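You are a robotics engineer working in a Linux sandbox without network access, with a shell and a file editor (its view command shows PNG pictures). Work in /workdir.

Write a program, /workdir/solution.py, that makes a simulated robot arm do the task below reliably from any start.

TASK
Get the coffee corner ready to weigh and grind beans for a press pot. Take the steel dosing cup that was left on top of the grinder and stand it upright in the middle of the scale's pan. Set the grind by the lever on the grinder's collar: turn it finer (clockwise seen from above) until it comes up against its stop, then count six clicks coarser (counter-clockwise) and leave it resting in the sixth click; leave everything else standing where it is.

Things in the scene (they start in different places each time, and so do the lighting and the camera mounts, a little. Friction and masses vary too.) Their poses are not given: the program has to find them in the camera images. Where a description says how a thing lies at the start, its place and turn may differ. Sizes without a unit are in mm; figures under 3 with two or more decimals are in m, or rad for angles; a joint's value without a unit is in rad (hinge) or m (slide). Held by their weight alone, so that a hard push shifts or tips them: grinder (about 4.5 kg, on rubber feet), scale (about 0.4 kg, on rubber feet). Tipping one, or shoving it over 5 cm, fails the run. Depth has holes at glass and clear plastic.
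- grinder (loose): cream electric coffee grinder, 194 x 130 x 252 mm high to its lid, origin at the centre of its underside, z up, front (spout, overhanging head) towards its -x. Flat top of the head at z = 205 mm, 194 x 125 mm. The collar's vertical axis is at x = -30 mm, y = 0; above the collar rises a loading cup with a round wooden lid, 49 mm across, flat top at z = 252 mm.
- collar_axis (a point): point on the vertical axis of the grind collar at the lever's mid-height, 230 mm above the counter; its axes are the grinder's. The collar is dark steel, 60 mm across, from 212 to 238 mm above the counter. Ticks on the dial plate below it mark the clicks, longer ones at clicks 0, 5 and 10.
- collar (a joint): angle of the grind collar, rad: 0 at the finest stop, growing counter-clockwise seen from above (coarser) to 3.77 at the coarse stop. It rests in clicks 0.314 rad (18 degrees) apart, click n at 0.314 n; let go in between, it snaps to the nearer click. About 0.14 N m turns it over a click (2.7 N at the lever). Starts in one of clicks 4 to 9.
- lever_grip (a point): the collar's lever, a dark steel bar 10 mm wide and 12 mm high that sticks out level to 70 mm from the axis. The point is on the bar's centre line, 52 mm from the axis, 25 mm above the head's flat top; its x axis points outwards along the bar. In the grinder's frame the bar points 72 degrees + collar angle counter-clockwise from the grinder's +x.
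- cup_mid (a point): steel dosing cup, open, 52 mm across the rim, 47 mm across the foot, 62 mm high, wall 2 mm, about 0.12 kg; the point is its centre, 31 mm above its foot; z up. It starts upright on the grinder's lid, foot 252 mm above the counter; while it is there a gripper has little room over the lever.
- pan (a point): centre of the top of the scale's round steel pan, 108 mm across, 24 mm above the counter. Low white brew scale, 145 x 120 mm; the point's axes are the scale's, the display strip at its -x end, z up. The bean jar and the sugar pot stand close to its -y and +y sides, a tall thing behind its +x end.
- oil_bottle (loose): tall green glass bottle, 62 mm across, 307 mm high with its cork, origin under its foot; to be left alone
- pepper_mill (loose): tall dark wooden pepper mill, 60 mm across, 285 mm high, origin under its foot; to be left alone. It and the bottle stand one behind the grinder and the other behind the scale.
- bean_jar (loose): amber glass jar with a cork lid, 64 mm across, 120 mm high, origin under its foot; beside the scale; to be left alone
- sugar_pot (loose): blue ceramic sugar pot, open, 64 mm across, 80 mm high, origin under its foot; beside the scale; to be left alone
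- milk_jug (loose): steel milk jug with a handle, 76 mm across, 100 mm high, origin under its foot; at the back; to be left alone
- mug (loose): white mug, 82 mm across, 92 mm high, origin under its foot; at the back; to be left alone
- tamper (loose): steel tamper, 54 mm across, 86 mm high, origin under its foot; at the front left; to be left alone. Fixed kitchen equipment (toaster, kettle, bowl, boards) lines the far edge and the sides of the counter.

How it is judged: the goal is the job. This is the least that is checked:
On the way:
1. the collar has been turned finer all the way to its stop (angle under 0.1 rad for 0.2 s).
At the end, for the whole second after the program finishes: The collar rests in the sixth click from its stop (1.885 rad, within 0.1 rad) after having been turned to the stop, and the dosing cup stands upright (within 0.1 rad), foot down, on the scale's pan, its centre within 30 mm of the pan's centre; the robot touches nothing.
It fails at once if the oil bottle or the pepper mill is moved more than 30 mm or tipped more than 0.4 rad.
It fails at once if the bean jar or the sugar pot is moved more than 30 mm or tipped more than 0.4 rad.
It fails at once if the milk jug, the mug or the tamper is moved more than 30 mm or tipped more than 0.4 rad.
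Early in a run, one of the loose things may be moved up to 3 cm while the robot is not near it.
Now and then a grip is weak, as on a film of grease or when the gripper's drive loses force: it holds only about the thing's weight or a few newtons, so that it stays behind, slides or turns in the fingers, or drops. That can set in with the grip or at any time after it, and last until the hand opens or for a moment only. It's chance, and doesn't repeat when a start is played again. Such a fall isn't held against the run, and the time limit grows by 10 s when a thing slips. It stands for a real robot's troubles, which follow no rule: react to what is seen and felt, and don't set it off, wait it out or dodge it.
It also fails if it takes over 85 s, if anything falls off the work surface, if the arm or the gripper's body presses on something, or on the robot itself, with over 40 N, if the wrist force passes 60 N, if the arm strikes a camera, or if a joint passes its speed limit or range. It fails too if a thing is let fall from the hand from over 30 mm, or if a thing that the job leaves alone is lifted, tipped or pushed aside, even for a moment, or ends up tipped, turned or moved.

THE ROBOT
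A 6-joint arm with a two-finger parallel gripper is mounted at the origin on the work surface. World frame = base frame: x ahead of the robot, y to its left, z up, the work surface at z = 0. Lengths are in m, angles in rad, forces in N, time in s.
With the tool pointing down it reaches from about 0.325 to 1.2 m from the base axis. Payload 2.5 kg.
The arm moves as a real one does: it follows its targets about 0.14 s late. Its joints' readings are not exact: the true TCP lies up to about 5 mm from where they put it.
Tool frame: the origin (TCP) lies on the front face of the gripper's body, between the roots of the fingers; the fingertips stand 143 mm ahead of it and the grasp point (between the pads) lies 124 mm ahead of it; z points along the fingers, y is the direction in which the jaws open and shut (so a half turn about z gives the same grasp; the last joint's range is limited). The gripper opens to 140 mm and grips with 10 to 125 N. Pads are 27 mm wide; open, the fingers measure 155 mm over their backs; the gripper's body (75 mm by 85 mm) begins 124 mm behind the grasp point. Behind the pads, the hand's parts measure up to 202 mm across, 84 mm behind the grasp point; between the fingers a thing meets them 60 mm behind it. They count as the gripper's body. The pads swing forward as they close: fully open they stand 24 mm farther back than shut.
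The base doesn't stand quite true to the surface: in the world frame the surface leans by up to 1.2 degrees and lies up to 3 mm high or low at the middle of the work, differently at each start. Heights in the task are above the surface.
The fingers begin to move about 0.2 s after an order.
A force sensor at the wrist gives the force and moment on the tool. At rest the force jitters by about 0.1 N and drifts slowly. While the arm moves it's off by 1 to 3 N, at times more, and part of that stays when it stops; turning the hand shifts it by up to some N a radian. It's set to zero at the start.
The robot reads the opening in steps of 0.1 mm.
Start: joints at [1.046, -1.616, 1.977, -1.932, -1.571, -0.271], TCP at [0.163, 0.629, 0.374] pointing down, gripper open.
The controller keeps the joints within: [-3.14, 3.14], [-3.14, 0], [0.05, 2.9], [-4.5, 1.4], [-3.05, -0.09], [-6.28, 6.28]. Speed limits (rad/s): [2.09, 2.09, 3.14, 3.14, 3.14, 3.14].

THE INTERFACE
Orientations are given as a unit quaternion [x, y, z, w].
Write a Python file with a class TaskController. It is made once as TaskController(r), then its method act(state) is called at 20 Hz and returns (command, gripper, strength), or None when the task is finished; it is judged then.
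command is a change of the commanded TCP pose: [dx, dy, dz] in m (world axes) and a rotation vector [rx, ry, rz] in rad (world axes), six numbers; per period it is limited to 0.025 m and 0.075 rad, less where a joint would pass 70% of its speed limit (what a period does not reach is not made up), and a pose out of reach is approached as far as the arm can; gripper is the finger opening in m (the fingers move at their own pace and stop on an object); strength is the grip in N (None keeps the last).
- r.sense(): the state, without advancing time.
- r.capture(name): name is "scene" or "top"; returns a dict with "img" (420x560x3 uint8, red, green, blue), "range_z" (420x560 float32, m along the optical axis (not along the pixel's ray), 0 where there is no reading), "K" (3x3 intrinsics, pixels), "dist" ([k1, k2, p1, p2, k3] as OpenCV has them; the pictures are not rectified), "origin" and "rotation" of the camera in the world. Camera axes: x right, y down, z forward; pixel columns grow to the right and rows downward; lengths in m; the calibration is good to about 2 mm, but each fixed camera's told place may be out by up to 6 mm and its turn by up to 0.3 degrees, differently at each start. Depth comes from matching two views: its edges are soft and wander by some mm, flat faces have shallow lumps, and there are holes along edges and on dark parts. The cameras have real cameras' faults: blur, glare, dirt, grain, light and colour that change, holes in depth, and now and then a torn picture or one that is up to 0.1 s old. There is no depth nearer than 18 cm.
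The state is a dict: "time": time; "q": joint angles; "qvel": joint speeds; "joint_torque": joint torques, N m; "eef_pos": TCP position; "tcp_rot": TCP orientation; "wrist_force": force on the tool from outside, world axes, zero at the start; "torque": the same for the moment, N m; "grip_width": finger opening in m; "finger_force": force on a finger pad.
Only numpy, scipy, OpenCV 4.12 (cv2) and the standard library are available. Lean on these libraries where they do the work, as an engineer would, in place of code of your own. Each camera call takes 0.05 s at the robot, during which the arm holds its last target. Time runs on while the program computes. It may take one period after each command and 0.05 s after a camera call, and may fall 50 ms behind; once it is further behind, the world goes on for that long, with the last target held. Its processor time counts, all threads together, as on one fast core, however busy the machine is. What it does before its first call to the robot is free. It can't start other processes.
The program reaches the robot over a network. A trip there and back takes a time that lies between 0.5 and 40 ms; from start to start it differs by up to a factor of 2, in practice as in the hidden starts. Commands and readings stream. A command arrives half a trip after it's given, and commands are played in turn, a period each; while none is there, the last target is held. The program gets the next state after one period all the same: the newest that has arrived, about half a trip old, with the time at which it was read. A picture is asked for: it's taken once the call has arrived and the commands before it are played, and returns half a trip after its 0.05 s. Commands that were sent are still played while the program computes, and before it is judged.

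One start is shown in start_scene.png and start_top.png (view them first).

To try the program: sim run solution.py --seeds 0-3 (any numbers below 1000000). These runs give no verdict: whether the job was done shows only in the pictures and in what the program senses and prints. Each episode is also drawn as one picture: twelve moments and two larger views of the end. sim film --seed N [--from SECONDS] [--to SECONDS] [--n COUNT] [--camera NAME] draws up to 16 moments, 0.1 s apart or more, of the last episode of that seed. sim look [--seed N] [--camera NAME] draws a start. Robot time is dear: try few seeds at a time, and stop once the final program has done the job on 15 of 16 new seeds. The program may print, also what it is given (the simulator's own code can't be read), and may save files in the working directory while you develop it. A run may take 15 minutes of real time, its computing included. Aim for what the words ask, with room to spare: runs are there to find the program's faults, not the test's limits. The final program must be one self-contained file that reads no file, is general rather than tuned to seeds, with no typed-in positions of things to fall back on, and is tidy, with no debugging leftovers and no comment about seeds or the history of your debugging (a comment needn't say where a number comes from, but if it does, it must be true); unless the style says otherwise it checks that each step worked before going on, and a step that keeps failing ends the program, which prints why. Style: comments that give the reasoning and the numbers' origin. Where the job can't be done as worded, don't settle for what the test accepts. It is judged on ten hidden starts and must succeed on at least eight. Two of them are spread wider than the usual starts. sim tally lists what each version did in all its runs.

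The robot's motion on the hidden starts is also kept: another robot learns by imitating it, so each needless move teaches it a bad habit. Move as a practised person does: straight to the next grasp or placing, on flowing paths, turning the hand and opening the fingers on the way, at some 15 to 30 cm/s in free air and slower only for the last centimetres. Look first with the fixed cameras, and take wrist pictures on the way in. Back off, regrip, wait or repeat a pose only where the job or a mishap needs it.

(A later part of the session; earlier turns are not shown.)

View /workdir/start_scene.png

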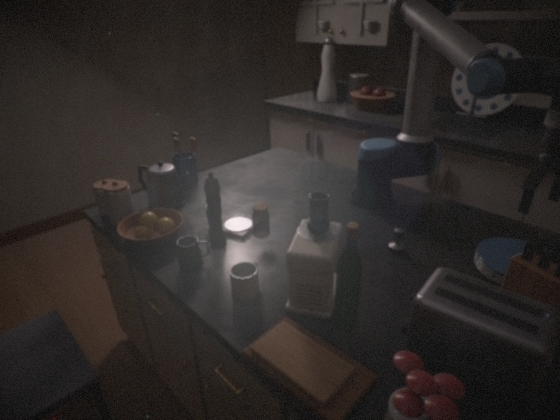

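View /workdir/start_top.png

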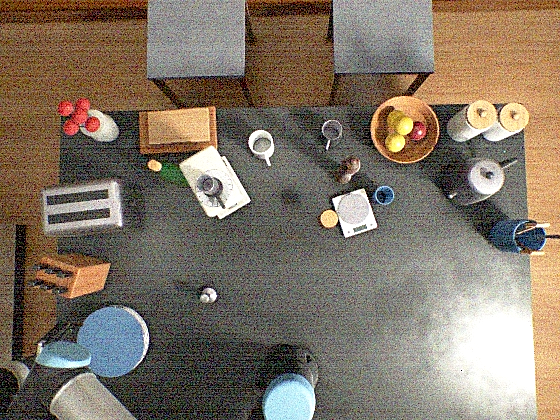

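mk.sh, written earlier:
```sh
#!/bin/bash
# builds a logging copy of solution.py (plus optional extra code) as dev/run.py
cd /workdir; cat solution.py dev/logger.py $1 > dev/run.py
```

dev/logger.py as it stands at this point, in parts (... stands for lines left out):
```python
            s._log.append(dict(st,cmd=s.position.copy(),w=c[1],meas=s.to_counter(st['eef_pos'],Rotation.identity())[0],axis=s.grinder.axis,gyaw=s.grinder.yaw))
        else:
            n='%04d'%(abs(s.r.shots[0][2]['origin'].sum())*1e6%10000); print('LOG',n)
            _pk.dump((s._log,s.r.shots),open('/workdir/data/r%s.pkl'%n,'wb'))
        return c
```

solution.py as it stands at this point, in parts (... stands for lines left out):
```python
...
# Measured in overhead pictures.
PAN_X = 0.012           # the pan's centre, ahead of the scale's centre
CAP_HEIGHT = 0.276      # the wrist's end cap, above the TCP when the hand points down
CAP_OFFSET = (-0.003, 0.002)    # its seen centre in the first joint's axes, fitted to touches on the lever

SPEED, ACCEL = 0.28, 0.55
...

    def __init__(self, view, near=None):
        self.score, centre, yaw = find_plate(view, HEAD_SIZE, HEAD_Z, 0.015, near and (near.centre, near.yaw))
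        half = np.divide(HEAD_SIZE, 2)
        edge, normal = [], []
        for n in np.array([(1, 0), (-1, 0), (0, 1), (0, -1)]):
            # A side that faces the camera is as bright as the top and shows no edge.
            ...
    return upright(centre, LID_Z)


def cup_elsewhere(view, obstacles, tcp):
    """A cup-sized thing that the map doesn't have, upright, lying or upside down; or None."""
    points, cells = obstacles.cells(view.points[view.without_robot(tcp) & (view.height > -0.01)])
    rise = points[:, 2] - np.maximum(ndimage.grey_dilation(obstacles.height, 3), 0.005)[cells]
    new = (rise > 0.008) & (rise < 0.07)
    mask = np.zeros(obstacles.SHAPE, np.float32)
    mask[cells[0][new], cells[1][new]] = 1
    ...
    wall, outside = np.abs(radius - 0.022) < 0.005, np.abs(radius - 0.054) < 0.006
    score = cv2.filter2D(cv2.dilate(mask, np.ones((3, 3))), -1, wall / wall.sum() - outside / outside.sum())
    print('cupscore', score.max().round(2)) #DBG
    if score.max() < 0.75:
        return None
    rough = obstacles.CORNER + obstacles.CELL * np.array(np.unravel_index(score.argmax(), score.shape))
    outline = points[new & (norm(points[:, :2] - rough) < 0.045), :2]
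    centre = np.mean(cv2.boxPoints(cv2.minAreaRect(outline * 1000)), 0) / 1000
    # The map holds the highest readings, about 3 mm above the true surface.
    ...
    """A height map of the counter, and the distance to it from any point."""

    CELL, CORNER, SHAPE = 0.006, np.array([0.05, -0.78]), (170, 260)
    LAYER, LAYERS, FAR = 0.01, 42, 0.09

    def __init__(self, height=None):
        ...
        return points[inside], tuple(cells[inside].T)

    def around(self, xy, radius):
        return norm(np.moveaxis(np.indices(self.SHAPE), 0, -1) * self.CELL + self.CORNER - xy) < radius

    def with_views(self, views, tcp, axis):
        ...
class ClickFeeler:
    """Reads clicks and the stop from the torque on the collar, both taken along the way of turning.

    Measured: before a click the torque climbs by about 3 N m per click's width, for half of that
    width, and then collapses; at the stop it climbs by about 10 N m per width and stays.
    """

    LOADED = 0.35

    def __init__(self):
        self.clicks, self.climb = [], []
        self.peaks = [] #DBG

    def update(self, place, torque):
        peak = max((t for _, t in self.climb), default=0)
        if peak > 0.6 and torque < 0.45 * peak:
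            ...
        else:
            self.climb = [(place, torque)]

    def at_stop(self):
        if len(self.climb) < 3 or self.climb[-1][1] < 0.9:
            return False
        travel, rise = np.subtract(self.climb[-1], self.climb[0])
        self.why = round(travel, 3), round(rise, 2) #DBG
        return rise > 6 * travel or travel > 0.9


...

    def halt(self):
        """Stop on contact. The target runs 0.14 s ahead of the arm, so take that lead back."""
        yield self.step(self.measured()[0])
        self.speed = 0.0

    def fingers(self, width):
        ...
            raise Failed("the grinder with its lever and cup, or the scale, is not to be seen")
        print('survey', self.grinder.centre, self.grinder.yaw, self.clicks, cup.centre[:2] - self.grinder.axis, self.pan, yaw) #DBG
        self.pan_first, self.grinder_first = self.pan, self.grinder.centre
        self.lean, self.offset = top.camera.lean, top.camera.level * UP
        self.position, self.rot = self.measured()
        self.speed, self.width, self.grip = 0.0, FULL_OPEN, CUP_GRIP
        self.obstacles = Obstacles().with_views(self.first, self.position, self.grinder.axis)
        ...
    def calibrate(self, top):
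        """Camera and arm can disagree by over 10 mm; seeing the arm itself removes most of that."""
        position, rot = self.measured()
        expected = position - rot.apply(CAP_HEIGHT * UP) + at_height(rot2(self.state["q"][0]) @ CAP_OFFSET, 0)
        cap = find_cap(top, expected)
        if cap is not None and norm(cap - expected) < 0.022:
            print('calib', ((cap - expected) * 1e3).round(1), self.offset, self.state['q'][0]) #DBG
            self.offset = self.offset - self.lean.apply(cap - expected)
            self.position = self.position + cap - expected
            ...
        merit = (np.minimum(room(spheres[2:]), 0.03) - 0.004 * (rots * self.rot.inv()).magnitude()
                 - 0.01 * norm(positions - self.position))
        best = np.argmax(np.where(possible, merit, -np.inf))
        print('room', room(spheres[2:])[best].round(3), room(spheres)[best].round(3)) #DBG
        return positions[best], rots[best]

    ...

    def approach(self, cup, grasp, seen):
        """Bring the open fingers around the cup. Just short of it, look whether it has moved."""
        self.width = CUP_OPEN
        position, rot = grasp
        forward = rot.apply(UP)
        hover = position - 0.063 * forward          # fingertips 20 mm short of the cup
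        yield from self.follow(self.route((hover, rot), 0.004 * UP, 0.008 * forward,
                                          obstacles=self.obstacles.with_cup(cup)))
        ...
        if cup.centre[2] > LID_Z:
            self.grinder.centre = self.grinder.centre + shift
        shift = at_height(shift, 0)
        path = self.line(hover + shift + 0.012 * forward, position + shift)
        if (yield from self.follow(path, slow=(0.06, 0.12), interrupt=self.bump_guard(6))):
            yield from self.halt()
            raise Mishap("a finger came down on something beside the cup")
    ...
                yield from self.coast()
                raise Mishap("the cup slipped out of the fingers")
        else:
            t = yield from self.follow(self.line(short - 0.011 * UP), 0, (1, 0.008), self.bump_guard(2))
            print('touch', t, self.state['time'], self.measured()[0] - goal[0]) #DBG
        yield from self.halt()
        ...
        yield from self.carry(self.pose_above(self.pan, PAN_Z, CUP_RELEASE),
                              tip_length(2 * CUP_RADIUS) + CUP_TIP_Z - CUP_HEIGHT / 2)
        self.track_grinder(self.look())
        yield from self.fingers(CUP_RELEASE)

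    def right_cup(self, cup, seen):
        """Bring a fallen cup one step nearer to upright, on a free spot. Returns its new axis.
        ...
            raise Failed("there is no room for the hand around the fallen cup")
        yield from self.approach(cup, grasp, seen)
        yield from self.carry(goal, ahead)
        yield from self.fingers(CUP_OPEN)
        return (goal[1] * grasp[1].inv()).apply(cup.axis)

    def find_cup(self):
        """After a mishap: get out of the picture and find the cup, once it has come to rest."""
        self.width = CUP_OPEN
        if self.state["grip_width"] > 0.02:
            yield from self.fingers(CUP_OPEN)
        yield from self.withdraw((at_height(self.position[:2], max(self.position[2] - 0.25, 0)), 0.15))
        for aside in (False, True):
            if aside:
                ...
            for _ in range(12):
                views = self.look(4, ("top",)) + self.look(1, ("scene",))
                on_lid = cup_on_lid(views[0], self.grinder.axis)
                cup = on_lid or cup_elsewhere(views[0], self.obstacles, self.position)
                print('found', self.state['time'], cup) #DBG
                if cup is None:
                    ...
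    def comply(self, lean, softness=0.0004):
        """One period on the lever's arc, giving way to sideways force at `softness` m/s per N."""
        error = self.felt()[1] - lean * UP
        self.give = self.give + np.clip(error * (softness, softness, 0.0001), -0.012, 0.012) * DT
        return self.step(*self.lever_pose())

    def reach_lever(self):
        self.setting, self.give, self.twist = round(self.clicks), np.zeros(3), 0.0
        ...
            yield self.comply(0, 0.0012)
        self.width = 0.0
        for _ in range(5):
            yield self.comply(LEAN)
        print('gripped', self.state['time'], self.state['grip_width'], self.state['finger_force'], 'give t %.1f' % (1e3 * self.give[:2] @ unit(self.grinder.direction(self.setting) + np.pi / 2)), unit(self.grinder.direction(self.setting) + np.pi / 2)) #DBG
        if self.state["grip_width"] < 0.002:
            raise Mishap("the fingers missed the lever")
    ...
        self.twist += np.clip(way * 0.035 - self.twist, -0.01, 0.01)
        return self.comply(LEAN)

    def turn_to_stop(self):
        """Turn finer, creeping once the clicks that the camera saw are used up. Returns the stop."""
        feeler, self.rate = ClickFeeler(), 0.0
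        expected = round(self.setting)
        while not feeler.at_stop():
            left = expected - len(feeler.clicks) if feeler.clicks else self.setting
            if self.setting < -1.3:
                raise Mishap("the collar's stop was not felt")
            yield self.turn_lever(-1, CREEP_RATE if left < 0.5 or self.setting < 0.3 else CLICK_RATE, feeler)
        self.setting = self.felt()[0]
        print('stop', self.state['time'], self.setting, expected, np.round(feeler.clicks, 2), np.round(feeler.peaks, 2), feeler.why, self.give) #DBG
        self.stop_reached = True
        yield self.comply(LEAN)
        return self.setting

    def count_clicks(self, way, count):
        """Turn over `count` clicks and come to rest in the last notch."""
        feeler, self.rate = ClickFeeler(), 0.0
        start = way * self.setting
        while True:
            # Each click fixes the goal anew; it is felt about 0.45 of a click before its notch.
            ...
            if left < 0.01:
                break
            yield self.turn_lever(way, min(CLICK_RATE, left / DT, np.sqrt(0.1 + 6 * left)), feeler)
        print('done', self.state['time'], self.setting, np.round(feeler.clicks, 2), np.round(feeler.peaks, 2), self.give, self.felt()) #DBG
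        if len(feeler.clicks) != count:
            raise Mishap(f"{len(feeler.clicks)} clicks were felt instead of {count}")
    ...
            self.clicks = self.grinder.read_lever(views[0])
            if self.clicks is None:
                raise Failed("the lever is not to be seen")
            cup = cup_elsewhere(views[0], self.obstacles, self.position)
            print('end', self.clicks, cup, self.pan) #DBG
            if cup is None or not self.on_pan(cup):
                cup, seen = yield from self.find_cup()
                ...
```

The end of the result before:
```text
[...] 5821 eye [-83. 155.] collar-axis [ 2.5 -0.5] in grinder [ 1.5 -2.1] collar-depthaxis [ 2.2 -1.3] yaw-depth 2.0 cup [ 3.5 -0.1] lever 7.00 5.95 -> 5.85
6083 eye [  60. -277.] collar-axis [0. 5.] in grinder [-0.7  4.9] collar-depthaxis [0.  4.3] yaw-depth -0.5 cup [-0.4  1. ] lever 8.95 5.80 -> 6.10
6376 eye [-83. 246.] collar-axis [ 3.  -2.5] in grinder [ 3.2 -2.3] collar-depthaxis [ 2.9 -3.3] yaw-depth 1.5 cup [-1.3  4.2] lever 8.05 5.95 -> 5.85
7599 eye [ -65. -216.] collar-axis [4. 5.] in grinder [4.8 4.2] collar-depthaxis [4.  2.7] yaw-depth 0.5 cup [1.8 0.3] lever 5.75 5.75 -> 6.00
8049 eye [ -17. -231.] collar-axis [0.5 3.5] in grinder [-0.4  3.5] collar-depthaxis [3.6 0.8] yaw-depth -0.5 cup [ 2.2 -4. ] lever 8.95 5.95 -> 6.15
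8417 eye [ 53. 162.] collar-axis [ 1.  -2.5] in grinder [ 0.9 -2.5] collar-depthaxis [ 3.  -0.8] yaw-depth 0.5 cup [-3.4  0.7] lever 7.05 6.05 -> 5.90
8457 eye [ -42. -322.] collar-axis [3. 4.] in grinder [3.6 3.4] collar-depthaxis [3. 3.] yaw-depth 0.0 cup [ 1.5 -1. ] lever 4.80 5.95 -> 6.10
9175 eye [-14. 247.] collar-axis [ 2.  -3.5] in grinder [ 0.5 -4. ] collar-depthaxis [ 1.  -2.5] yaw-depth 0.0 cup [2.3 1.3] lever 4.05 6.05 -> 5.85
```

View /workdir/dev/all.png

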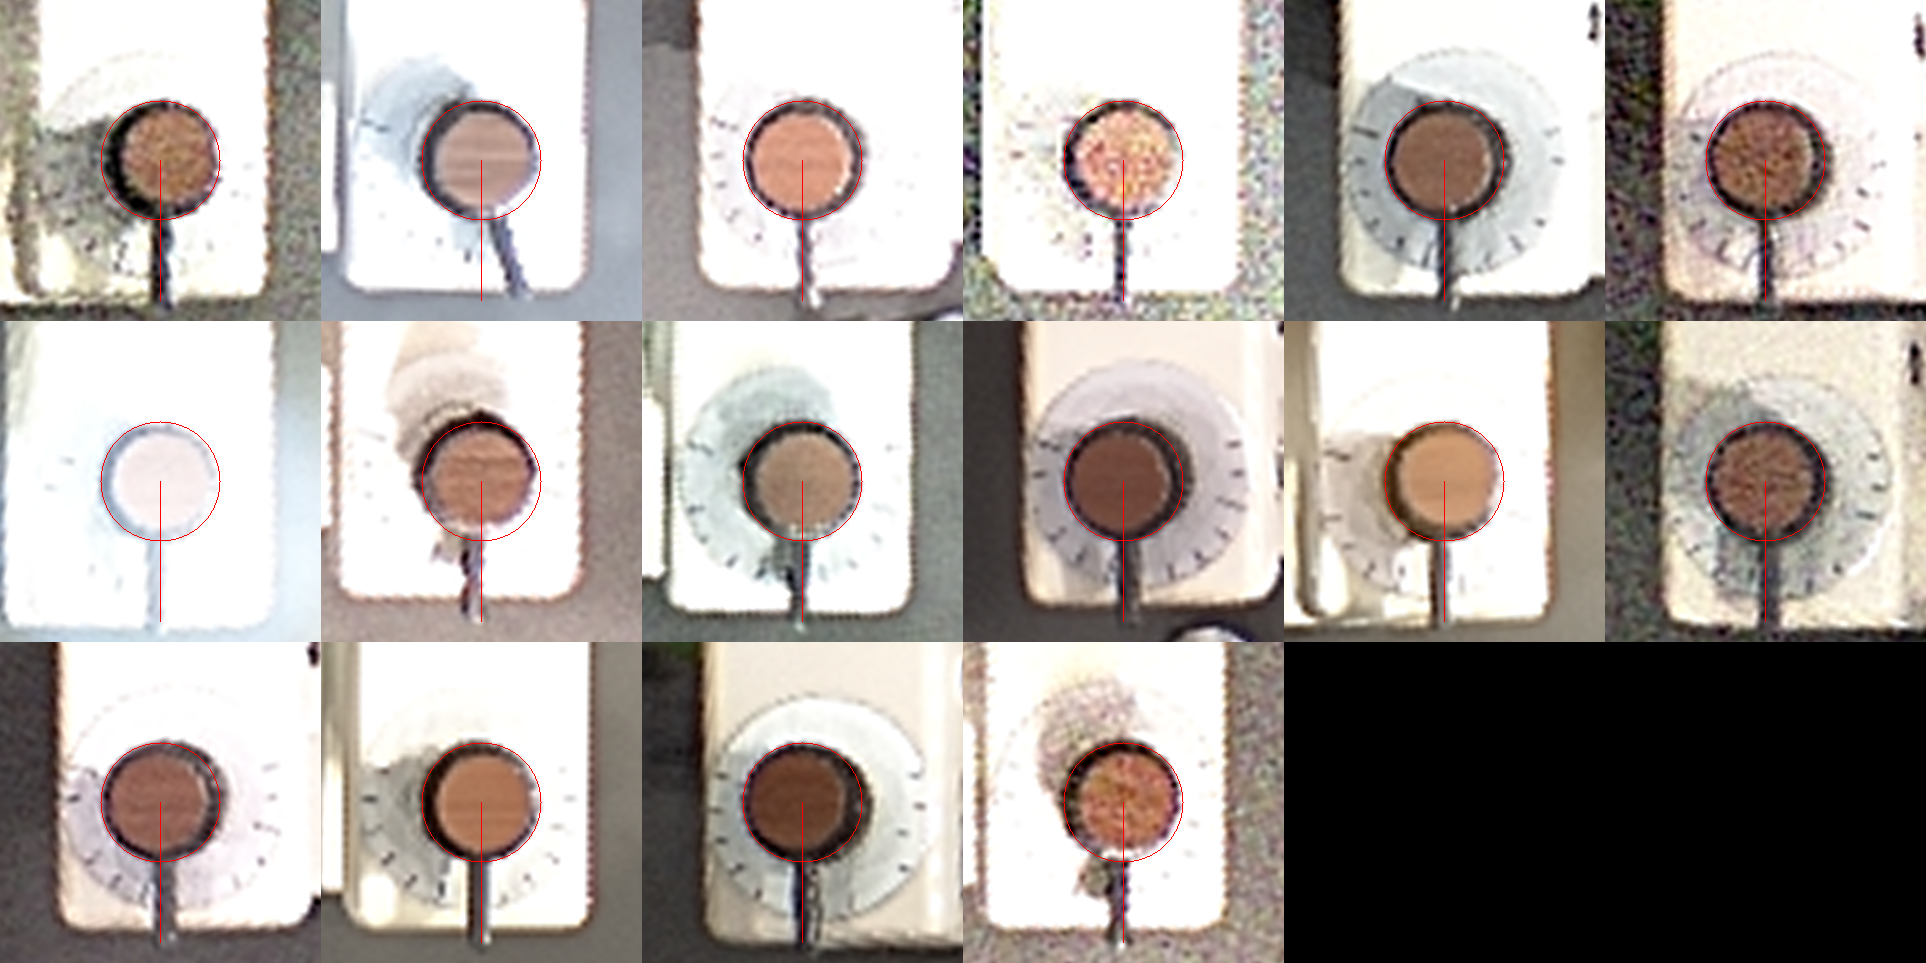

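```bash
cd /workdir; cat > dev/t6.py <<'E'
import sys,pickle,glob; sys.path.insert(0,'.')
from solution import *
for f in sorted(glob.glob('data/r*.pkl')) if len(sys.argv)<2 else ['data/r%s.pkl'%n for n in sys.argv[1:]]:
    try: log,shots=pickle.load(open(f,'rb'))
    except Exception: continue
    tops=[(s,c) for k,s,c in shots if k=='top']; cam=Camera(tops[0][1]); v0=View(cam,[c for s,c in tops[:2]]); g=Grinder(v0); _,c,y=find_plate(v0,SCALE_SIZE,.022,.011); out=[]
    for s,sh in tops[2:5]+tops[-1:]:
        v=View(cam,[sh]); gone=(v0.height-v.height>.012)&v0.without_robot(tops[0][0]['eef_pos'])&(v.height>-.02)
        gone=cv2.morphologyEx(gone.astype('u1'),cv2.MORPH_OPEN,np.ones((3,3))); n,l,st,_=cv2.connectedComponentsWithStats(gone)
        for i in range(1,n):
            p=np.nanmedian(v0.points[l==i],0)
            if st[i,4]>20 and norm(p[:2]-g.axis)>.075 and norm(p[:2])>.3 and p[1]<.5: out.append('t%.1f %s n%d'%(s['time'],p.round(2),st[i,4]))
    print(f[6:10],out)
E
python3 dev/t6.py
```

```text
0248 ['t31.6 [ 0.43 -0.73  0.05] n30']
0361 ['t10.4 [ 0.85 -0.36  0.07] n28', 't10.4 [ 0.58 -0.62  0.09] n30', 't10.4 [ 0.85 -0.36  0.07] n28', 't10.4 [ 0.58 -0.62  0.09] n30']
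1082 []
2674 ['t9.7 [ 0.51 -0.18  0.14] n28']
3277 []
4291 ['t8.6 [ 0.75 -0.12  0.05] n24']
4682 ['t23.2 [0.58 0.15 0.08] n21', 't23.2 [ 0.57 -0.13  0.04] n173', 't23.2 [ 0.52 -0.11  0.03] n25', 't23.2 [ 0.42 -0.72  0.04] n25']
5025 []
5431 ['t4.8 [ 0.49 -0.74  0.18] n22', 't11.1 [ 0.48 -0.2   0.12] n66', 't47.2 [ 0.49 -0.2   0.14] n42', 't47.2 [0.43 0.05 0.12] n51']
5821 ['t10.2 [0.79 0.17 0.16] n23', 't10.2 [0.8  0.01 0.05] n53', 't10.2 [ 0.72 -0.58  0.1 ] n27', 't10.2 [ 0.61 -0.08  0.09] n27']
6083 ['t4.2 [ 0.82 -0.73  0.06] n21', 't4.2 [0.53 0.2  0.12] n27', 't9.1 [0.56 0.19 0.11] n23', 't29.5 [0.55 0.19 0.1 ] n46']
6376 []
7599 []
8049 ['t4.5 [0.75 0.1  0.05] n25', 't32.7 [0.58 0.15 0.09] n52']
8417 ['t9.9 [ 0.72 -0.59  0.13] n32']
8457 ['t3.3 [ 0.62 -0.16  0.12] n23', 't4.3 [ 0.62 -0.15  0.18] n31', 't8.8 [0.65 0.28 0.06] n21']
9175 ['t4.9 [ 0.59 -0.19  0.16] n27']
```

```bash
cd /workdir; python3 - <<'E'
exec(open('dev/ed.py').read())
rep("        half = np.divide(HEAD_SIZE, 2)\n","        half = np.divide(HEAD_SIZE, 2) - 0.002      # checked against the collar: the edge shows 2 mm in\n")
between("CAP_OFFSET =","\n\nSPEED,","""# Where the cap's centre seems to be, fitted to where the fingers met the lever in ten starts:
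CAP_OFFSET = (-0.004, 0.002)    # off the tool axis, in the first joint's axes
CAP_PARALLAX = 0.006            # towards the camera, per unit of the sight line's slope""")
between("        expected = position - rot.apply(CAP","        cap = find_cap",'''        expected = position - rot.apply(CAP_HEIGHT * UP)
        sight = top.camera.origin - expected
        expected[:2] += rot2(self.state["q"][0]) @ CAP_OFFSET + CAP_PARALLAX * sight[:2] / sight[2]
''')
rep("        self.lean, self.offset = top.camera.lean, top.camera.level * UP\n","        # The counter lies within 3 mm of z = 0, which is better than the camera can tell.\n        self.lean, self.offset = top.camera.lean, np.clip(top.camera.level, -0.002, 0.002) * UP\n")
rep("        yield self.step(self.measured()[0])\n        self.speed = 0.0","        here = self.measured()[0]\n        for position in np.linspace(self.position, here, 2 + int(norm(here - self.position) / 0.02))[1:]:\n            yield self.step(position)\n        self.speed = 0.0")
rep("short - 0.011 * UP","short - 0.015 * UP")
rep('''        self.width = CUP_OPEN
        if self.state["grip_width"] > 0.02:
            yield from self.fingers(CUP_OPEN)
''','''        self.width = max(self.width, CUP_RELEASE)
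        if 0.043 < self.state["grip_width"] < 0.06:     # it may still be between the fingers
            yield from self.fingers(self.width)
''')
rep("        yield from self.fingers(CUP_OPEN)\n        return (goal","        yield from self.fingers(CUP_RELEASE)\n        return (goal")
rep('''        path = self.line(hover + shift + 0.012 * forward, position + shift)
''','''        if norm(self.measured()[0] - self.position) > 0.004:    # the arm fell short of its target
            self.position, self.rot = self.measured()
        path = Path(np.array([self.position, hover + shift + 0.012 * forward, position + shift]), self.rot, rot)
''')
rep("        self.give = self.give + np.clip(error * (softness, softness, 0.0001), -0.012, 0.012) * DT\n","        self.give = self.give + np.clip(error * (softness, softness, 0.0001), -0.012, 0.012) * DT\n        self.give[2] = max(self.give[2], -0.005)    # pads that slip must not sink onto the head\n")
between("    def turn_to_stop","        self.setting = self.felt()[0]",'''    def turn_to_stop(self):
        """Turn finer until the stop is felt, creeping from just before where the camera puts it."""
        feeler, self.rate = ClickFeeler(), 0.0
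        while not feeler.at_stop():
            if self.setting < -1.3:
                raise Mishap("the collar's stop was not felt")
            yield self.turn_lever(-1, CREEP_RATE if self.setting < 0.35 else CLICK_RATE, feeler)
''')
rep("self.setting, expected, np.round","self.setting, np.round")
rep("        yield self.comply(LEAN)\n        return self.setting\n","        yield self.comply(LEAN)\n")
between("        start = way * self.setting","        print('done'",'''        goal = way * self.setting + count - 0.1     # the twist makes up the last tenth
        while True:
            # Should the grinder have turned a little with the lever, the last click comes late.
            if feeler.clicks and feeler.clicks[-1] > goal - 0.9:
                end = max(goal, feeler.clicks[-1] + 0.3)
            else:
                end = goal + (0.6 if feeler.loaded() else 0)
            left = end - way * self.setting
            if left < 0.01:
                break
            yield self.turn_lever(way, min(CLICK_RATE, left / DT, np.sqrt(0.1 + 6 * left)), feeler)
''')
between("    Measured: before a click","    def __init__(self):\n        self.clicks, self.climb",'''    Measured: before a click the torque climbs by about 2.5 N m per click's width, to 0.7 N m or
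    more, and then collapses; at the stop it climbs by over 15 N m per width. The stop has to be
    told by that slope, since a torque clearly above a click's would turn the whole grinder.
    """

''')
between("    def update(self, place","    def at_stop",'''    def loaded(self):
        return len(self.climb) > 1

    def update(self, place, torque):
        peak = max((t for _, t in self.climb), default=0)
        if peak > 0.5 and torque < 0.45 * peak:
            self.clicks.append(place)
            self.peaks.append(peak) #DBG
            self.climb = []
        elif torque > 0.3 or peak > 0.5:
            self.climb.append((place, torque))
        else:
            self.climb = [(place, torque)]

''')
rep("        return rise > 6 * travel or travel > 0.9","        return rise > 6 * travel or travel > 0.9     # no click holds out for that long")
rep("def cup_elsewhere(view, obstacles, tcp):","def cup_elsewhere(view, obstacles, tcp, likely):")
rep('''upright, lying or upside down; or None."""''','''upright, lying or upside down; or None.

    Of several, the one nearer to the place `likely` is favoured.
    """''')
between("    if score.max() < 0.75","    outline = points",'''    if score.max() < 0.75:      # cups score 0.85 to 1 in trials, edge noise up to 0.73
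        return None
    places = obstacles.PLACES[score >= 0.75]
    rough = places[np.argmax(score[score >= 0.75] - 0.3 * norm(places - likely))]
''')
rep("    LAYER, LAYERS, FAR =","    PLACES = np.moveaxis(np.indices(SHAPE), 0, -1) * CELL + CORNER\n    LAYER, LAYERS, FAR =")
rep("norm(np.moveaxis(np.indices(self.SHAPE), 0, -1) * self.CELL + self.CORNER - xy)","norm(self.PLACES - xy)")
rep("on_lid or cup_elsewhere(views[0], self.obstacles, self.position)","on_lid or cup_elsewhere(views[0], self.obstacles, self.position, lost[:2])")
rep("        yield from self.withdraw((at_height(self.position[:2], max(self.position[2] - 0.25, 0)), 0.15))","        lost = at_height(self.position[:2], max(self.position[2] - 0.25, 0))\n        yield from self.withdraw((lost, 0.15))")
rep("cup = cup_elsewhere(views[0], self.obstacles, self.position)\n","cup = cup_elsewhere(views[0], self.obstacles, self.position, self.pan)\n")
s='\n'.join(l for l in s.split('\n') if "print('room'" not in l)
save()
E
sed -i "s/_pk.dump((s._log,s.r.shots)/_pk.dump((s._log,s.r.shots[:24])/" dev/logger.py; rm data/r9115.pkl; grep -v '#DBG' solution.py | sed -n '535,1060p'
```

```bash
cd /workdir; cat > dev/inj3.py <<'E'
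import copy as _cp
_sv=_Base.survey
def _survey(self):
    # the first pictures show everything 28 mm from where it is, as if it had been moved since
    real=self.r.capture; d=np.array([.02,-.02,0])*(1 if np.random.default_rng().random()<.5 else -1); print('fake',d)
    def cap(n):
        c=dict(real(n)); c['origin']=c['origin']+d; return c
    self.r.capture=cap; cup=_sv(self); self.r.capture=real
    self.cameras=_cp.deepcopy(self.cameras)
    for c in self.cameras.values(): c.origin=c.origin-d
    return cup
_Base.survey=_survey
_L2=TaskController
class TaskController(_L2):
    _t1=None; _over=False
    def act(s, st):
        c=super().act(st)
        if c is None: return c
        if s._t1 is None and st['finger_force']>70: s._t1=st['time']+[1.6,7][int(abs(s.r.shots[0][2]['origin'].sum())*1e6)%2]; print('weak at',s._t1)
        if s._t1 is not None and st['time']>s._t1 and not s._over:
            if c[1]>0.02: s._over=True
            else: c=(c[0],0.0105,10)
        return c
E
dev/mk.sh dev/inj3.py; sim run dev/run.py --seeds 20-22 | cut -c1-230
```

```text
            self.clicks.append(place)
            self.climb = []
        elif torque > 0.3 or peak > 0.5:
            self.climb.append((place, torque))
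        else:
            self.climb = [(place, torque)]

    def at_stop(self):
        if len(self.climb) < 3 or self.climb[-1][1] < 0.9:
            return False
        travel, rise = np.subtract(self.climb[-1], self.climb[0])
        return rise > 6 * travel or travel > 0.9     # no click holds out for that long


class TaskController:
    """Runs the job as a generator: each `yield` is one control period."""

    def __init__(self, r):
        self.r = r
        self.state = None
        self.steps = self.job()

    def act(self, state):
        self.state = state
        try:
            return next(self.steps, None)
        except Failed as reason:
            print(f"Stopped at {state['time']:.1f} s: {reason}")
            return None

    # ---- the arm

    def to_counter(self, position, rot):
        back = self.lean.inv()
        return back.apply(position - MIDDLE - self.offset) + MIDDLE, back * rot

    def measured(self):
        return self.to_counter(self.state["eef_pos"], Rotation.from_quat(self.state["tcp_rot"]))

    def step(self, position=None, rot=None):
        """The command that takes the target to the given pose; by default, holds it."""
        position = self.position if position is None else position
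        rot = self.rot if rot is None else rot
        move, turn = position - self.position, (rot * self.rot.inv()).as_rotvec()
        self.position, self.rot, self.speed = position, rot, norm(move) / DT
        return np.r_[self.lean.apply(move), self.lean.apply(turn)], self.width, self.grip

    def hold(self, seconds):
        for _ in range(round(seconds / DT)):
            yield self.step()

    def follow(self, path, end_speed=0.0, slow=(0.0, SPEED), interrupt=None):
        """Run along a path, the last slow[0] of it at slow[1]. Returns True if interrupted."""
        s = np.linspace(0, path.length, 200)
        ds = s[1]
        tangent = np.gradient(path.pose(s)[0], ds, axis=0)
        bend = ndimage.uniform_filter1d(norm(np.gradient(tangent, ds, axis=0)), 9)
        turning = np.gradient(path.turned(s), ds) * norm(path.turn)
        limit = np.minimum.reduce([np.where(s >= path.length - slow[0], slow[1], SPEED),
                                   np.sqrt(1.5 * ACCEL / (bend + 1e-6)), TURN_RATE / (turning + 1e-6)])
        limit[-1] = end_speed
        for i in range(len(s) - 2, -1, -1):
            limit[i] = min(limit[i], np.sqrt(limit[i + 1] ** 2 + 2 * ACCEL * ds))
        done = 0.0
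        while done < path.length:
            if interrupt and interrupt(done):
                return True
            allowed = np.interp([done, done + self.speed * DT / 2], s, limit).min()
            done = min(done + DT * max(min(self.speed + ACCEL * DT, allowed), 0.008), path.length)
            yield self.step(*path.pose(done))
        self.speed = end_speed
        return False

    def line(self, *points):
        return Path(np.array([self.position, *points]), self.rot, self.rot)

    def route(self, goal, leave, arrive, spheres=None, obstacles=None):
        return plan(obstacles or self.obstacles, (self.position, self.rot), goal,
                    hand_spheres(self.width) if spheres is None else spheres, leave, arrive)

    def halt(self):
        """Stop on contact. The target runs 0.14 s ahead of the arm, so take that lead back."""
        here = self.measured()[0]
        for position in np.linspace(self.position, here, 2 + int(norm(here - self.position) / 0.02))[1:]:
            yield self.step(position)
        self.speed = 0.0

    def fingers(self, width):
        """Order an opening and wait until the fingers have stopped."""
        self.width = width
        yield from self.hold(0.25)
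        for _ in range(30):
            last = self.state["grip_width"]
            yield self.step()
            if abs(self.state["grip_width"] - last) < 0.0005:
                break

    def force(self):
        return self.lean.inv().apply(self.state["wrist_force"])

    def bump_guard(self, threshold):
        """A test for a sudden upward push; the baseline follows the sensor's slow errors."""
        history = []

        def bumped(_done):
            history.append(self.force()[2])
            return history[-1] - np.median(history[-16:]) > threshold
        return bumped

    # ---- looking

    def look(self, count=1, names=("top", "scene")):
        views = []
        for name in names:
            shots = [self.r.capture(name) for _ in range(count)]
            if name not in self.cameras:
                self.cameras[name] = Camera(shots[0])
            views.append(View(self.cameras[name], shots))
        self.state = self.r.sense()
        return views

    def survey(self):
        self.cameras = {}
        for _ in range(3):
            self.first = self.look(2)
            top = self.first[0]
            self.grinder = Grinder(top)
            score, centre, yaw = find_plate(top, SCALE_SIZE, PAN_Z - 0.002, 0.011)
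            self.pan = centre + PAN_X * unit(yaw)
            cup = cup_on_lid(top, self.grinder.axis)
            self.clicks = self.grinder.read_lever(top)
            if min(score, self.grinder.score) > 0.45 and cup is not None and self.clicks is not None:
                break
        else:
            raise Failed("the grinder with its lever and cup, or the scale, is not to be seen")
        self.pan_first, self.grinder_first = self.pan, self.grinder.centre
        # The counter lies within 3 mm of z = 0, which is better than the camera can tell.
        self.lean, self.offset = top.camera.lean, np.clip(top.camera.level, -0.002, 0.002) * UP
        self.position, self.rot = self.measured()
        self.speed, self.width, self.grip = 0.0, FULL_OPEN, CUP_GRIP
        self.obstacles = Obstacles().with_views(self.first, self.position, self.grinder.axis)
        self.mapped = self.calibrated = False
        return cup

    def calibrate(self, top):
        """Camera and arm can disagree by over 10 mm; seeing the arm itself removes most of that."""
        position, rot = self.measured()
        expected = position - rot.apply(CAP_HEIGHT * UP)
        sight = top.camera.origin - expected
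        expected[:2] += rot2(self.state["q"][0]) @ CAP_OFFSET + CAP_PARALLAX * sight[:2] / sight[2]
        cap = find_cap(top, expected)
        if cap is not None and norm(cap - expected) < 0.022:
            self.offset = self.offset - self.lean.apply(cap - expected)
            self.position = self.position + cap - expected
            self.calibrated = True

    def track_grinder(self, views):
        """Fit the grinder afresh if the overhead camera sees it, else follow its shift."""
        old = self.grinder
        if views[0].visible(at_height(grid((0, 0), np.divide(HEAD_SIZE, 2), 0.02) @ rot2(old.yaw).T + old.centre,
                                      HEAD_Z + 0.03)) > 0.8:
            new = Grinder(views[0], old)
            if new.score > 0.45:
                self.grinder = new
                return
        old.centre = self.grinder_first + find_shift(self.first, views, self.grinder_first, 0.12, 0.12, 0.24)

    def track_scale(self, views):
        self.pan = self.pan_first + find_shift(self.first, views, self.pan_first, 0.085, 0.014, 0.032)

    def withdraw(self, *places):
        """Lift the open hand and draw it back, until the overhead camera sees each (place, radius)."""
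        eye = self.cameras["top"].origin
        z = max(self.position[2] + 0.06, TALLEST + TIP + 0.02)
        spots = at_height(grid(self.position[:2], 0.36, 0.02).reshape(-1, 2), z)
        spots = spots[(norm(spots[:, :2]) > 0.37) & (norm(spots[:, :2]) < 0.8) & (spots[:, 0] > 0.2)]
        gap = np.min([sight_gap(eye, place, spots) - radius for place, radius in places], 0)
        goal = spots[np.argmax(np.minimum(gap, 0) - 0.05 * norm(spots - self.position))]
        leave = self.rot.apply(-0.035 * UP)
        yield from self.follow(self.route((goal, hand_down(yaw_of(self.rot))), leave,
                                          0.02 * (goal - self.position - leave) + 1e-4 * UP))
        yield from self.hold(0.15)

    # ---- the cup

    def best_pose(self, positions, rots, width):
        """Of several hand poses, the one with the most room, or None; little moving breaks a tie."""
        def room(spheres):
            return np.min([clearance(self.obstacles, positions - rots.apply(back * UP), rots, spheres)
                           for back in (0, 0.03, 0.06)], 0)
        spheres = hand_spheres(width)
        possible = room(spheres) > -0.005
        if not possible.any():
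            return None
        # The fingertips are equally near the support in all poses, so they are left out of the ranking.
        merit = (np.minimum(room(spheres[2:]), 0.03) - 0.004 * (rots * self.rot.inv()).magnitude()
                 - 0.01 * norm(positions - self.position))
        best = np.argmax(np.where(possible, merit, -np.inf))
        return positions[best], rots[best]

    def pose_above(self, xy, foot, width):
        """The hand pose that holds, from above, a cup standing at `xy` on the height `foot`."""
        yaws = yaw_of(self.rot) + np.radians(np.arange(-90, 90, 7.5))
        position = at_height(xy, foot + CUP_TIP_Z + tip_length(2 * CUP_RADIUS))
        pose = self.best_pose(np.tile(position, (len(yaws), 1)),
                              Rotation.concatenate([hand_down(yaw) for yaw in yaws]), width)
        if pose is None:
            raise Failed("there is no room for the hand above the cup's place")
        return pose

    def holding(self):
        return 0.043 < self.state["grip_width"] < 0.055

    def approach(self, cup, grasp, seen):
        """Bring the open fingers around the cup. Just short of it, look whether it has moved."""
        self.width = CUP_OPEN
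        position, rot = grasp
        forward = rot.apply(UP)
        hover = position - 0.063 * forward          # fingertips 20 mm short of the cup
        yield from self.follow(self.route((hover, rot), 0.004 * UP, 0.008 * forward,
                                          obstacles=self.obstacles.with_cup(cup)))
        yield from self.hold(0.15)
        views = self.look()
        if not self.calibrated and forward[2] < -0.99:
            self.calibrate(views[0])
        shift = find_shift(seen, views, cup.centre[:2], 0.08 if cup.centre[2] > LID_Z else 0.045,
                           max(cup.centre[2] - 0.09, 0.014), cup.centre[2] + 0.035)
        if cup.centre[2] > LID_Z:
            self.grinder.centre = self.grinder.centre + shift
        shift = at_height(shift, 0)
        if norm(self.measured()[0] - self.position) > 0.004:    # the arm fell short of its target
            self.position, self.rot = self.measured()
        path = Path(np.array([self.position, hover + shift + 0.012 * forward, position + shift]), self.rot, rot)
        if (yield from self.follow(path, slow=(0.06, 0.12), interrupt=self.bump_guard(6))):
            yield from self.halt()
            raise Mishap("a finger came down on something beside the cup")

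    def close_on_cup(self):
        yield from self.fingers(0.0)
        if not self.holding():
            raise Mishap("the fingers missed the cup")

    def carry(self, goal, cup_ahead):
        """Carry the cup, held `cup_ahead` in front of the TCP, to `goal`; set it down by feel."""
        short = goal[0] + 0.003 * UP
        # The first 50 mm are straight up: a cup that slides from the pads then stays where it stood.
        path = self.route((short, goal[1]), 0.05 * UP, -0.04 * UP, hand_spheres(2 * CUP_RADIUS, cup_ahead))
        yield from self.close_on_cup()
        bumped = self.bump_guard(5)
        # A cup that has slid down the pads lands early, so the guard watches the whole descent.
        if (yield from self.follow(path, 0.008, (0.014, 0.045), lambda done: not self.holding() or (
                bumped(done) and done > path.length - 0.06))):
            if not self.holding():
                yield from self.coast()
                raise Mishap("the cup slipped out of the fingers")
        else:
            t = yield from self.follow(self.line(short - 0.015 * UP), 0, (1, 0.008), self.bump_guard(2))
        yield from self.halt()
        if not self.holding():
            raise Mishap("the cup slipped as it was set down")
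        self.width = CUP_RELEASE
        yield self.step()

    def coast(self):
        """Brake along the present direction of travel."""
        ahead = self.position - self.measured()[0]
        yield from self.follow(self.line(self.position + ahead / max(norm(ahead), 1e-6) * self.speed ** 2 / 4 + 1e-4 * UP))

    def to_pan(self, cup, seen):
        """Take an upright cup to the pan. Pictures are taken while the fingers close and open."""
        self.grip = CUP_GRIP
        foot = cup.centre[2] - CUP_HEIGHT / 2
        position, rot = self.pose_above(cup.centre[:2], foot, CUP_OPEN)
        if foot > HEAD_Z + 0.03:
            # On the lid any yaw is free, so take the one that the pan will need.
            rot = self.pose_above(self.pan, PAN_Z, CUP_RELEASE)[1]
        yield from self.approach(cup, (position, rot), seen)
        self.width = 0.0
        yield self.step()
        views = self.look()
        self.track_scale(views)
        if not self.mapped:
            self.obstacles = self.obstacles.with_views(views, self.position, self.grinder.axis)
            self.mapped = True
        yield from self.carry(self.pose_above(self.pan, PAN_Z, CUP_RELEASE),
                              tip_length(2 * CUP_RADIUS) + CUP_TIP_Z - CUP_HEIGHT / 2)
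        self.track_grinder(self.look())
        yield from self.fingers(CUP_RELEASE)

    def right_cup(self, cup, seen):
        """Bring a fallen cup one step nearer to upright, on a free spot. Returns its new axis.

        The hand takes it leaning one way and puts it down leaning the other, a quarter turn
        about the jaws' axis: that stands a lying cup up, and lays an upside-down one on its side.
        A lying cup with no room for a leaning hand is first taken from above into the open.
        """
        self.grip = 3 * CUP_GRIP                    # the pads must also keep it from swivelling
        ahead = tip_length(2 * CUP_RADIUS) - 0.014  # the leaning pads' corners clear the counter
        lying = abs(cup.axis[2]) < 0.5
        headings = [np.arctan2(-cup.axis[1], -cup.axis[0])] if lying else np.radians(np.arange(0, 360, 20))

        def leaning(*degrees):
            """Hands that lean by these angles, fingers towards the headings, either way round."""
            return Rotation.from_euler("ZYZ", list(itertools.product(headings, np.pi - np.radians(degrees), (0, np.pi))))

        def best_grasp(rots):
            return self.best_pose(cup.centre + 0.003 * UP - rots.apply(ahead * UP), rots, CUP_OPEN)

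        spots, cells = self.obstacles.cells(at_height(grid(MIDDLE[:2], (0.16, 0.4), 0.04).reshape(-1, 2), 0))
        spots = spots[ndimage.distance_transform_edt(self.obstacles.height == 0)[cells] * Obstacles.CELL > 0.07]
        spins = Rotation.from_euler("z", np.tile(np.radians(np.arange(-120, 121, 30)), len(spots)))
        spots = np.repeat(spots, len(spins) // len(spots), 0)
        if grasp := best_grasp(leaning(35, 45, 55)):
            jaws = np.cross(grasp[1].apply(UP), -UP)
            rots = spins * Rotation.from_rotvec(jaws / norm(jaws) * np.pi / 2) * grasp[1]
            spots = spots + UP * (CUP_HEIGHT / 2 if lying else CUP_RADIUS)
        elif lying and (grasp := best_grasp(leaning(0))):
            spots, later = spots + UP * CUP_RADIUS, spins * leaning(45)[0]
            roomy = clearance(self.obstacles, spots - later.apply(ahead * UP), later, hand_spheres(CUP_OPEN)[4:]) > 0.03
            spots, rots = spots[roomy], spins[roomy] * grasp[1]
        goal = grasp and self.best_pose(spots + 0.003 * UP - rots.apply(ahead * UP), rots, CUP_OPEN)
        if not goal:
            raise Failed("there is no room for the hand around the fallen cup")
        yield from self.approach(cup, grasp, seen)
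        yield from self.carry(goal, ahead)
        yield from self.fingers(CUP_RELEASE)
        return (goal[1] * grasp[1].inv()).apply(cup.axis)

    def find_cup(self):
        """After a mishap: get out of the picture and find the cup, once it has come to rest."""
        self.width = max(self.width, CUP_RELEASE)
        if 0.043 < self.state["grip_width"] < 0.06:     # it may still be between the fingers
            yield from self.fingers(self.width)
        lost = at_height(self.position[:2], max(self.position[2] - 0.25, 0))
        yield from self.withdraw((lost, 0.15))
        for aside in (False, True):
            if aside:
                goal = at_height(0.48 * unit(np.radians(70)), self.position[2])
                yield from self.follow(self.route((goal, self.rot), 0.002 * UP, -0.002 * UP))
            last = None
            for _ in range(12):
                views = self.look(4, ("top",)) + self.look(1, ("scene",))
                on_lid = cup_on_lid(views[0], self.grinder.axis)
                cup = on_lid or cup_elsewhere(views[0], self.obstacles, self.position, lost[:2])
                if cup is None:
                    break
                if on_lid is not None or (last is not None and norm(cup.centre - last.centre) < 0.003):
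                    return cup, views
                last = cup
                yield from self.hold(0.2)
        raise Failed("the cup is not to be seen at rest in the open")

    def on_pan(self, cup):
        return cup.axis[2] > 0.9 and norm(cup.centre - upright(self.pan, PAN_Z).centre) < 0.02

    def place_cup(self, cup, seen):
        for _ in range(6):
            axis = None
            try:
                if cup.axis[2] > 0.9:
                    return (yield from self.to_pan(cup, seen))
                axis = yield from self.right_cup(cup, seen)
            except Mishap as mishap:
                print(f"{self.state['time']:.1f} s: {mishap}")
            cup, seen = yield from self.find_cup()
            if self.on_pan(cup):
                return
            # The taper is hard to see, so trust the way the cup was laid down.
            if axis is not None and abs(cup.axis[2]) < 0.5 and axis @ cup.axis < -0.5:
                cup = Cup(cup.centre, -cup.axis)
        raise Failed("the cup could not be put on the pan in six tries")

    # ---- the lever

    def lever_pose(self):
        """The hand on the lever at `setting` (in clicks), twisted ahead of it by `twist`."""
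        angle = self.grinder.direction(self.setting)
        position = at_height(self.grinder.axis + LEVER_RADIUS * unit(angle), LEVER_TIP_Z + TIP)
        return position + self.give, hand_down(angle + self.flip + self.twist)

    def felt(self):
        """The setting the lagging hand has reached, the force on it, and the torque on the collar."""
        setting = self.setting + wrap(yaw_of(self.measured()[1]) - yaw_of(self.rot)) / CLICK
        force = self.force() - self.zero[:3]
        across = unit(self.grinder.direction(setting) + np.pi / 2)
        return setting, force, -(self.state["torque"][2] - self.zero[3] + LEVER_RADIUS * force[:2] @ across)

    def comply(self, lean, softness=0.0004):
        """One period on the lever's arc, giving way to sideways force at `softness` m/s per N."""
        error = self.felt()[1] - lean * UP
        self.give = self.give + np.clip(error * (softness, softness, 0.0001), -0.012, 0.012) * DT
        self.give[2] = max(self.give[2], -0.005)    # pads that slip must not sink onto the head
        return self.step(*self.lever_pose())

    def reach_lever(self):
        self.setting, self.give, self.twist = round(self.clicks), np.zeros(3), 0.0
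        self.flip = np.pi * round((yaw_of(self.rot) - self.grinder.direction(self.setting)) / np.pi)
        path = self.route(self.lever_pose(), 0.055 * UP, -0.03 * UP, hand_spheres(0.05))
        bumped = self.bump_guard(6)

        def watch(done):
            if done > 0.06:                         # clear of the cup
                self.width = LEVER_OPEN
            return bumped(done) and done > path.length - 0.06
        if (yield from self.follow(path, slow=(0.02, 0.05), interrupt=watch)):
            yield from self.halt()
            raise Mishap("a finger came down on the lever")

    def grip_lever(self):
        """Close slowly, so that the hand can centre itself on the bar, then squeeze."""
        self.grip, self.width = LEVER_GRIP, 0.022
        readings = []
        for _ in range(5):
            yield self.step()
            self.width -= 0.001
            readings.append(np.r_[self.force(), self.state["torque"][2]])
        self.zero = np.mean(readings[2:], 0)
        for _ in range(13):
            self.width -= 0.001
            yield self.comply(0, 0.0012)
        self.width = 0.0
        for _ in range(5):
            yield self.comply(LEAN)
        if self.state["grip_width"] < 0.002:
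            raise Mishap("the fingers missed the lever")

    def turn_lever(self, way, rate, feeler):
        """One period of turning (way: +1 coarser, -1 finer), watching the grip and the load."""
        setting, force, torque = self.felt()
        feeler.update(way * setting, way * torque)
        if self.state["grip_width"] > 0.011 or self.state["finger_force"] < LEVER_GRIP / 3:
            raise Mishap("the grip on the lever gave way")
        if norm(force[:2]) > 28 or abs(force[2]) > 45 or abs(torque) > 2.6:
            raise Mishap("the lever is jammed")
        self.rate = min(self.rate + 0.35, rate)
        self.setting += way * self.rate * DT
        # The soft pads pass the couple on only when twisted by about 2 degrees.
        self.twist += np.clip(way * 0.035 - self.twist, -0.01, 0.01)
        return self.comply(LEAN)

    def turn_to_stop(self):
        """Turn finer until the stop is felt, creeping from just before where the camera puts it."""
        feeler, self.rate = ClickFeeler(), 0.0
        while not feeler.at_stop():
            if self.setting < -1.3:
                raise Mishap("the collar's stop was not felt")
            yield self.turn_lever(-1, CREEP_RATE if self.setting < 0.35 else CLICK_RATE, feeler)
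        self.setting = self.felt()[0]
        self.stop_reached = True
        yield self.comply(LEAN)

    def count_clicks(self, way, count):
        """Turn over `count` clicks and come to rest in the last notch."""
        feeler, self.rate = ClickFeeler(), 0.0
        goal = way * self.setting + count - 0.1     # the twist makes up the last tenth
        while True:
            # Should the grinder have turned a little with the lever, the last click comes late.
            if feeler.clicks and feeler.clicks[-1] > goal - 0.9:
                end = max(goal, feeler.clicks[-1] + 0.3)
            else:
                end = goal + (0.6 if feeler.loaded() else 0)
            left = end - way * self.setting
            if left < 0.01:
                break
            yield self.turn_lever(way, min(CLICK_RATE, left / DT, np.sqrt(0.1 + 6 * left)), feeler)
        if len(feeler.clicks) != count:
            raise Mishap(f"{len(feeler.clicks)} clicks were felt instead of {count}")

    def set_grind(self):
        try:
            yield from self.reach_lever()
            yield from self.grip_lever()
            if not self.stop_reached:
                yield from self.turn_to_stop()
                yield from self.count_clicks(1, GOAL_CLICK)
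            else:
                missing = GOAL_CLICK - self.setting
                yield from self.count_clicks(np.sign(missing), abs(missing))
        except Mishap as mishap:
            print(f"{self.state['time']:.1f} s: {mishap}")
        yield from self.fingers(LEVER_OPEN)

    # ---- the job

    def job(self):
        self.stop_reached = False
        cup = self.survey()
        yield from self.place_cup(cup, self.first)
        for _ in range(5):
            if not self.stop_reached or round(self.clicks) != GOAL_CLICK:
                yield from self.set_grind()
            yield from self.withdraw((at_height(self.grinder.axis, HEAD_Z), 0.09), (at_height(self.pan, PAN_Z), 0.07))
            views = self.look(2)
            self.track_grinder(views)
            self.track_scale(views)
            self.clicks = self.grinder.read_lever(views[0])
            if self.clicks is None:
                raise Failed("the lever is not to be seen")
            cup = cup_elsewhere(views[0], self.obstacles, self.position, self.pan)
            if cup is None or not self.on_pan(cup):
                cup, seen = yield from self.find_cup()
                if not self.on_pan(cup):
                    yield from self.place_cup(cup, seen)
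                    continue
            if self.stop_reached and round(self.clicks) == GOAL_CLICK:
                print(f"Done: the lever reads {self.clicks:.1f} clicks and the cup stands "
                      f"{1000 * norm(cup.centre[:2] - self.pan):.0f} mm from the pan's centre.")
                return
        raise Failed("the grind or the cup is still wrong after five rounds")
```

```text
seed 20: ran (33.18 s, 1.03 s of it while the program computed)
  peaks (forces smoothed over 0.04 s; joint_speed as a share of its limit): {'wrist_N': 30.6, 'joint_speed': 0.46}
  printed:
    fake [-0.02  0.02 -0.  ]
    survey [ 0.562 -0.189] 0.026179938779914945 5.999999999999998 [ 0.0032 -0.0022] [0.574 0.136] 0.0
    calib [-0.8 -1.7 -0.8] [0.    0.    0.002] -0.6458371056162395
    shift [ 0.022 -0.024  0.   ] 178 251
    shift [ 0.018 -0.02   0.   ] 312 161
    grip 6.5583 0.051800000000000006 15.061398326444362
    touch True 9.6583 [ 0.0003 -0.0001  0.0046]
    regr 0.7157742057934849 [-0.002  0.004] 0.0
    gripped 14.3833 0.0051 79.61927735619611 give t -1.6 [ 0.0262 -0.9997]
    weak at 21.3833
    stop 19.5833 0.031529469475008315 [-5.43 -4.52 -3.48 -2.57 -1.53 -0.55] [1.28 1.26 1.17 1.2  1.14 1.28] (np.float64(0.067), np.float64(0.99)) [ 0.0002  0.0016 -0.0015]
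    21.7 s: the grip on the lever gave way
    regr 0.7052729931176782 [0. 0.] -0.5
    shift [ 0.02  -0.016  0.   ] 253 149
    cupscore 1.0
    end 2.599999999999999 Cup(centre=array([0.5937, 0.1272, 0.0567], dtype=float32), axis=array([0., 0., 1.])) [0.594 0.12 ]
    gripped 27.2917 0.0051 80.1383008537232 give t -0.5 [-0.7986 -0.6018]
    done 29.6917 5.9 [3.57 4.55 5.52] [1.41 1.31 1.27] [-0.0004  0.0005 -0.0017] (np.float64(5.813135034634691), array([ 0.6573, -1.8894, 12.6011]), np.float64(-0.15384672001896088))
    regr 0.7068562298669778 [0. 0.] 0.5
    shift [ 0.022 -0.018  0.   ] 258 151
    cupscore 1.0
    end 5.999999999999998 Cup(centre=array([0.5955, 0.1256, 0.0567], dtype=float32), axis=array([0., 0., 1.])) [0.596 0.118]
    Done: the lever reads 6.0 clicks and the cup stands 8 mm from the pan's centre.
    LOG 6595
seed 21: ran (5.63 s, 0.29 s of it while the program computed)
  peaks (forces smoothed over 0.04 s; joint_speed as a share of its limit): {'wrist_N': 3.63, 'joint_speed': 0.39}
  printed:
    fake [-0.02  0.02 -0.  ]
    survey [0.458 0.308] 0.34033920413889424 7.9499999999999975 [0.0035 0.0008] [ 0.4114 -0.1483] 0.3141592653589793
    calib [2.4 4.  1.2] [0.    0.    0.002] 0.2676634207879154
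    shift [ 0.02 -0.02  0.  ] 298 308
    shift [ 0.022 -0.02   0.   ] 316 199
    Stopped at 4.1 s: there is no room for the hand above the cup's place
    LOG 6355
seed 22: ran (7.68 s, 0.41 s of it while the program computed)
  peaks (forces smoothed over 0.04 s; joint_speed as a share of its limit): {'wrist_N': 3.59, 'joint_speed': 0.39}
  printed:
    fake [-0.02  0.02 -0.  ]
    survey [ 0.515 -0.28 ] 0.30543261909900765 7.999999999999998 [-0.0024 -0.0034] [0.5159 0.0997] 0.13962634015954636
    calib [-3.2 -1.  -2.7] [0.    0.    0.002] -0.846258546987157
    shift [ 0.02 -0.02  0.  ] 176 243
    shift [ 0.018 -0.02   0.   ] 318 176
    Stopped at 6.2 s: there is no room for the hand above the cup's place
    LOG 7513
seed 20 drawn, picture: /workdir/pics/film_47_20.png
seed 21 drawn, picture: /workdir/pics/film_47_21.png
seed 22 drawn, picture: /workdir/pics/film_47_22.png
3 run
```

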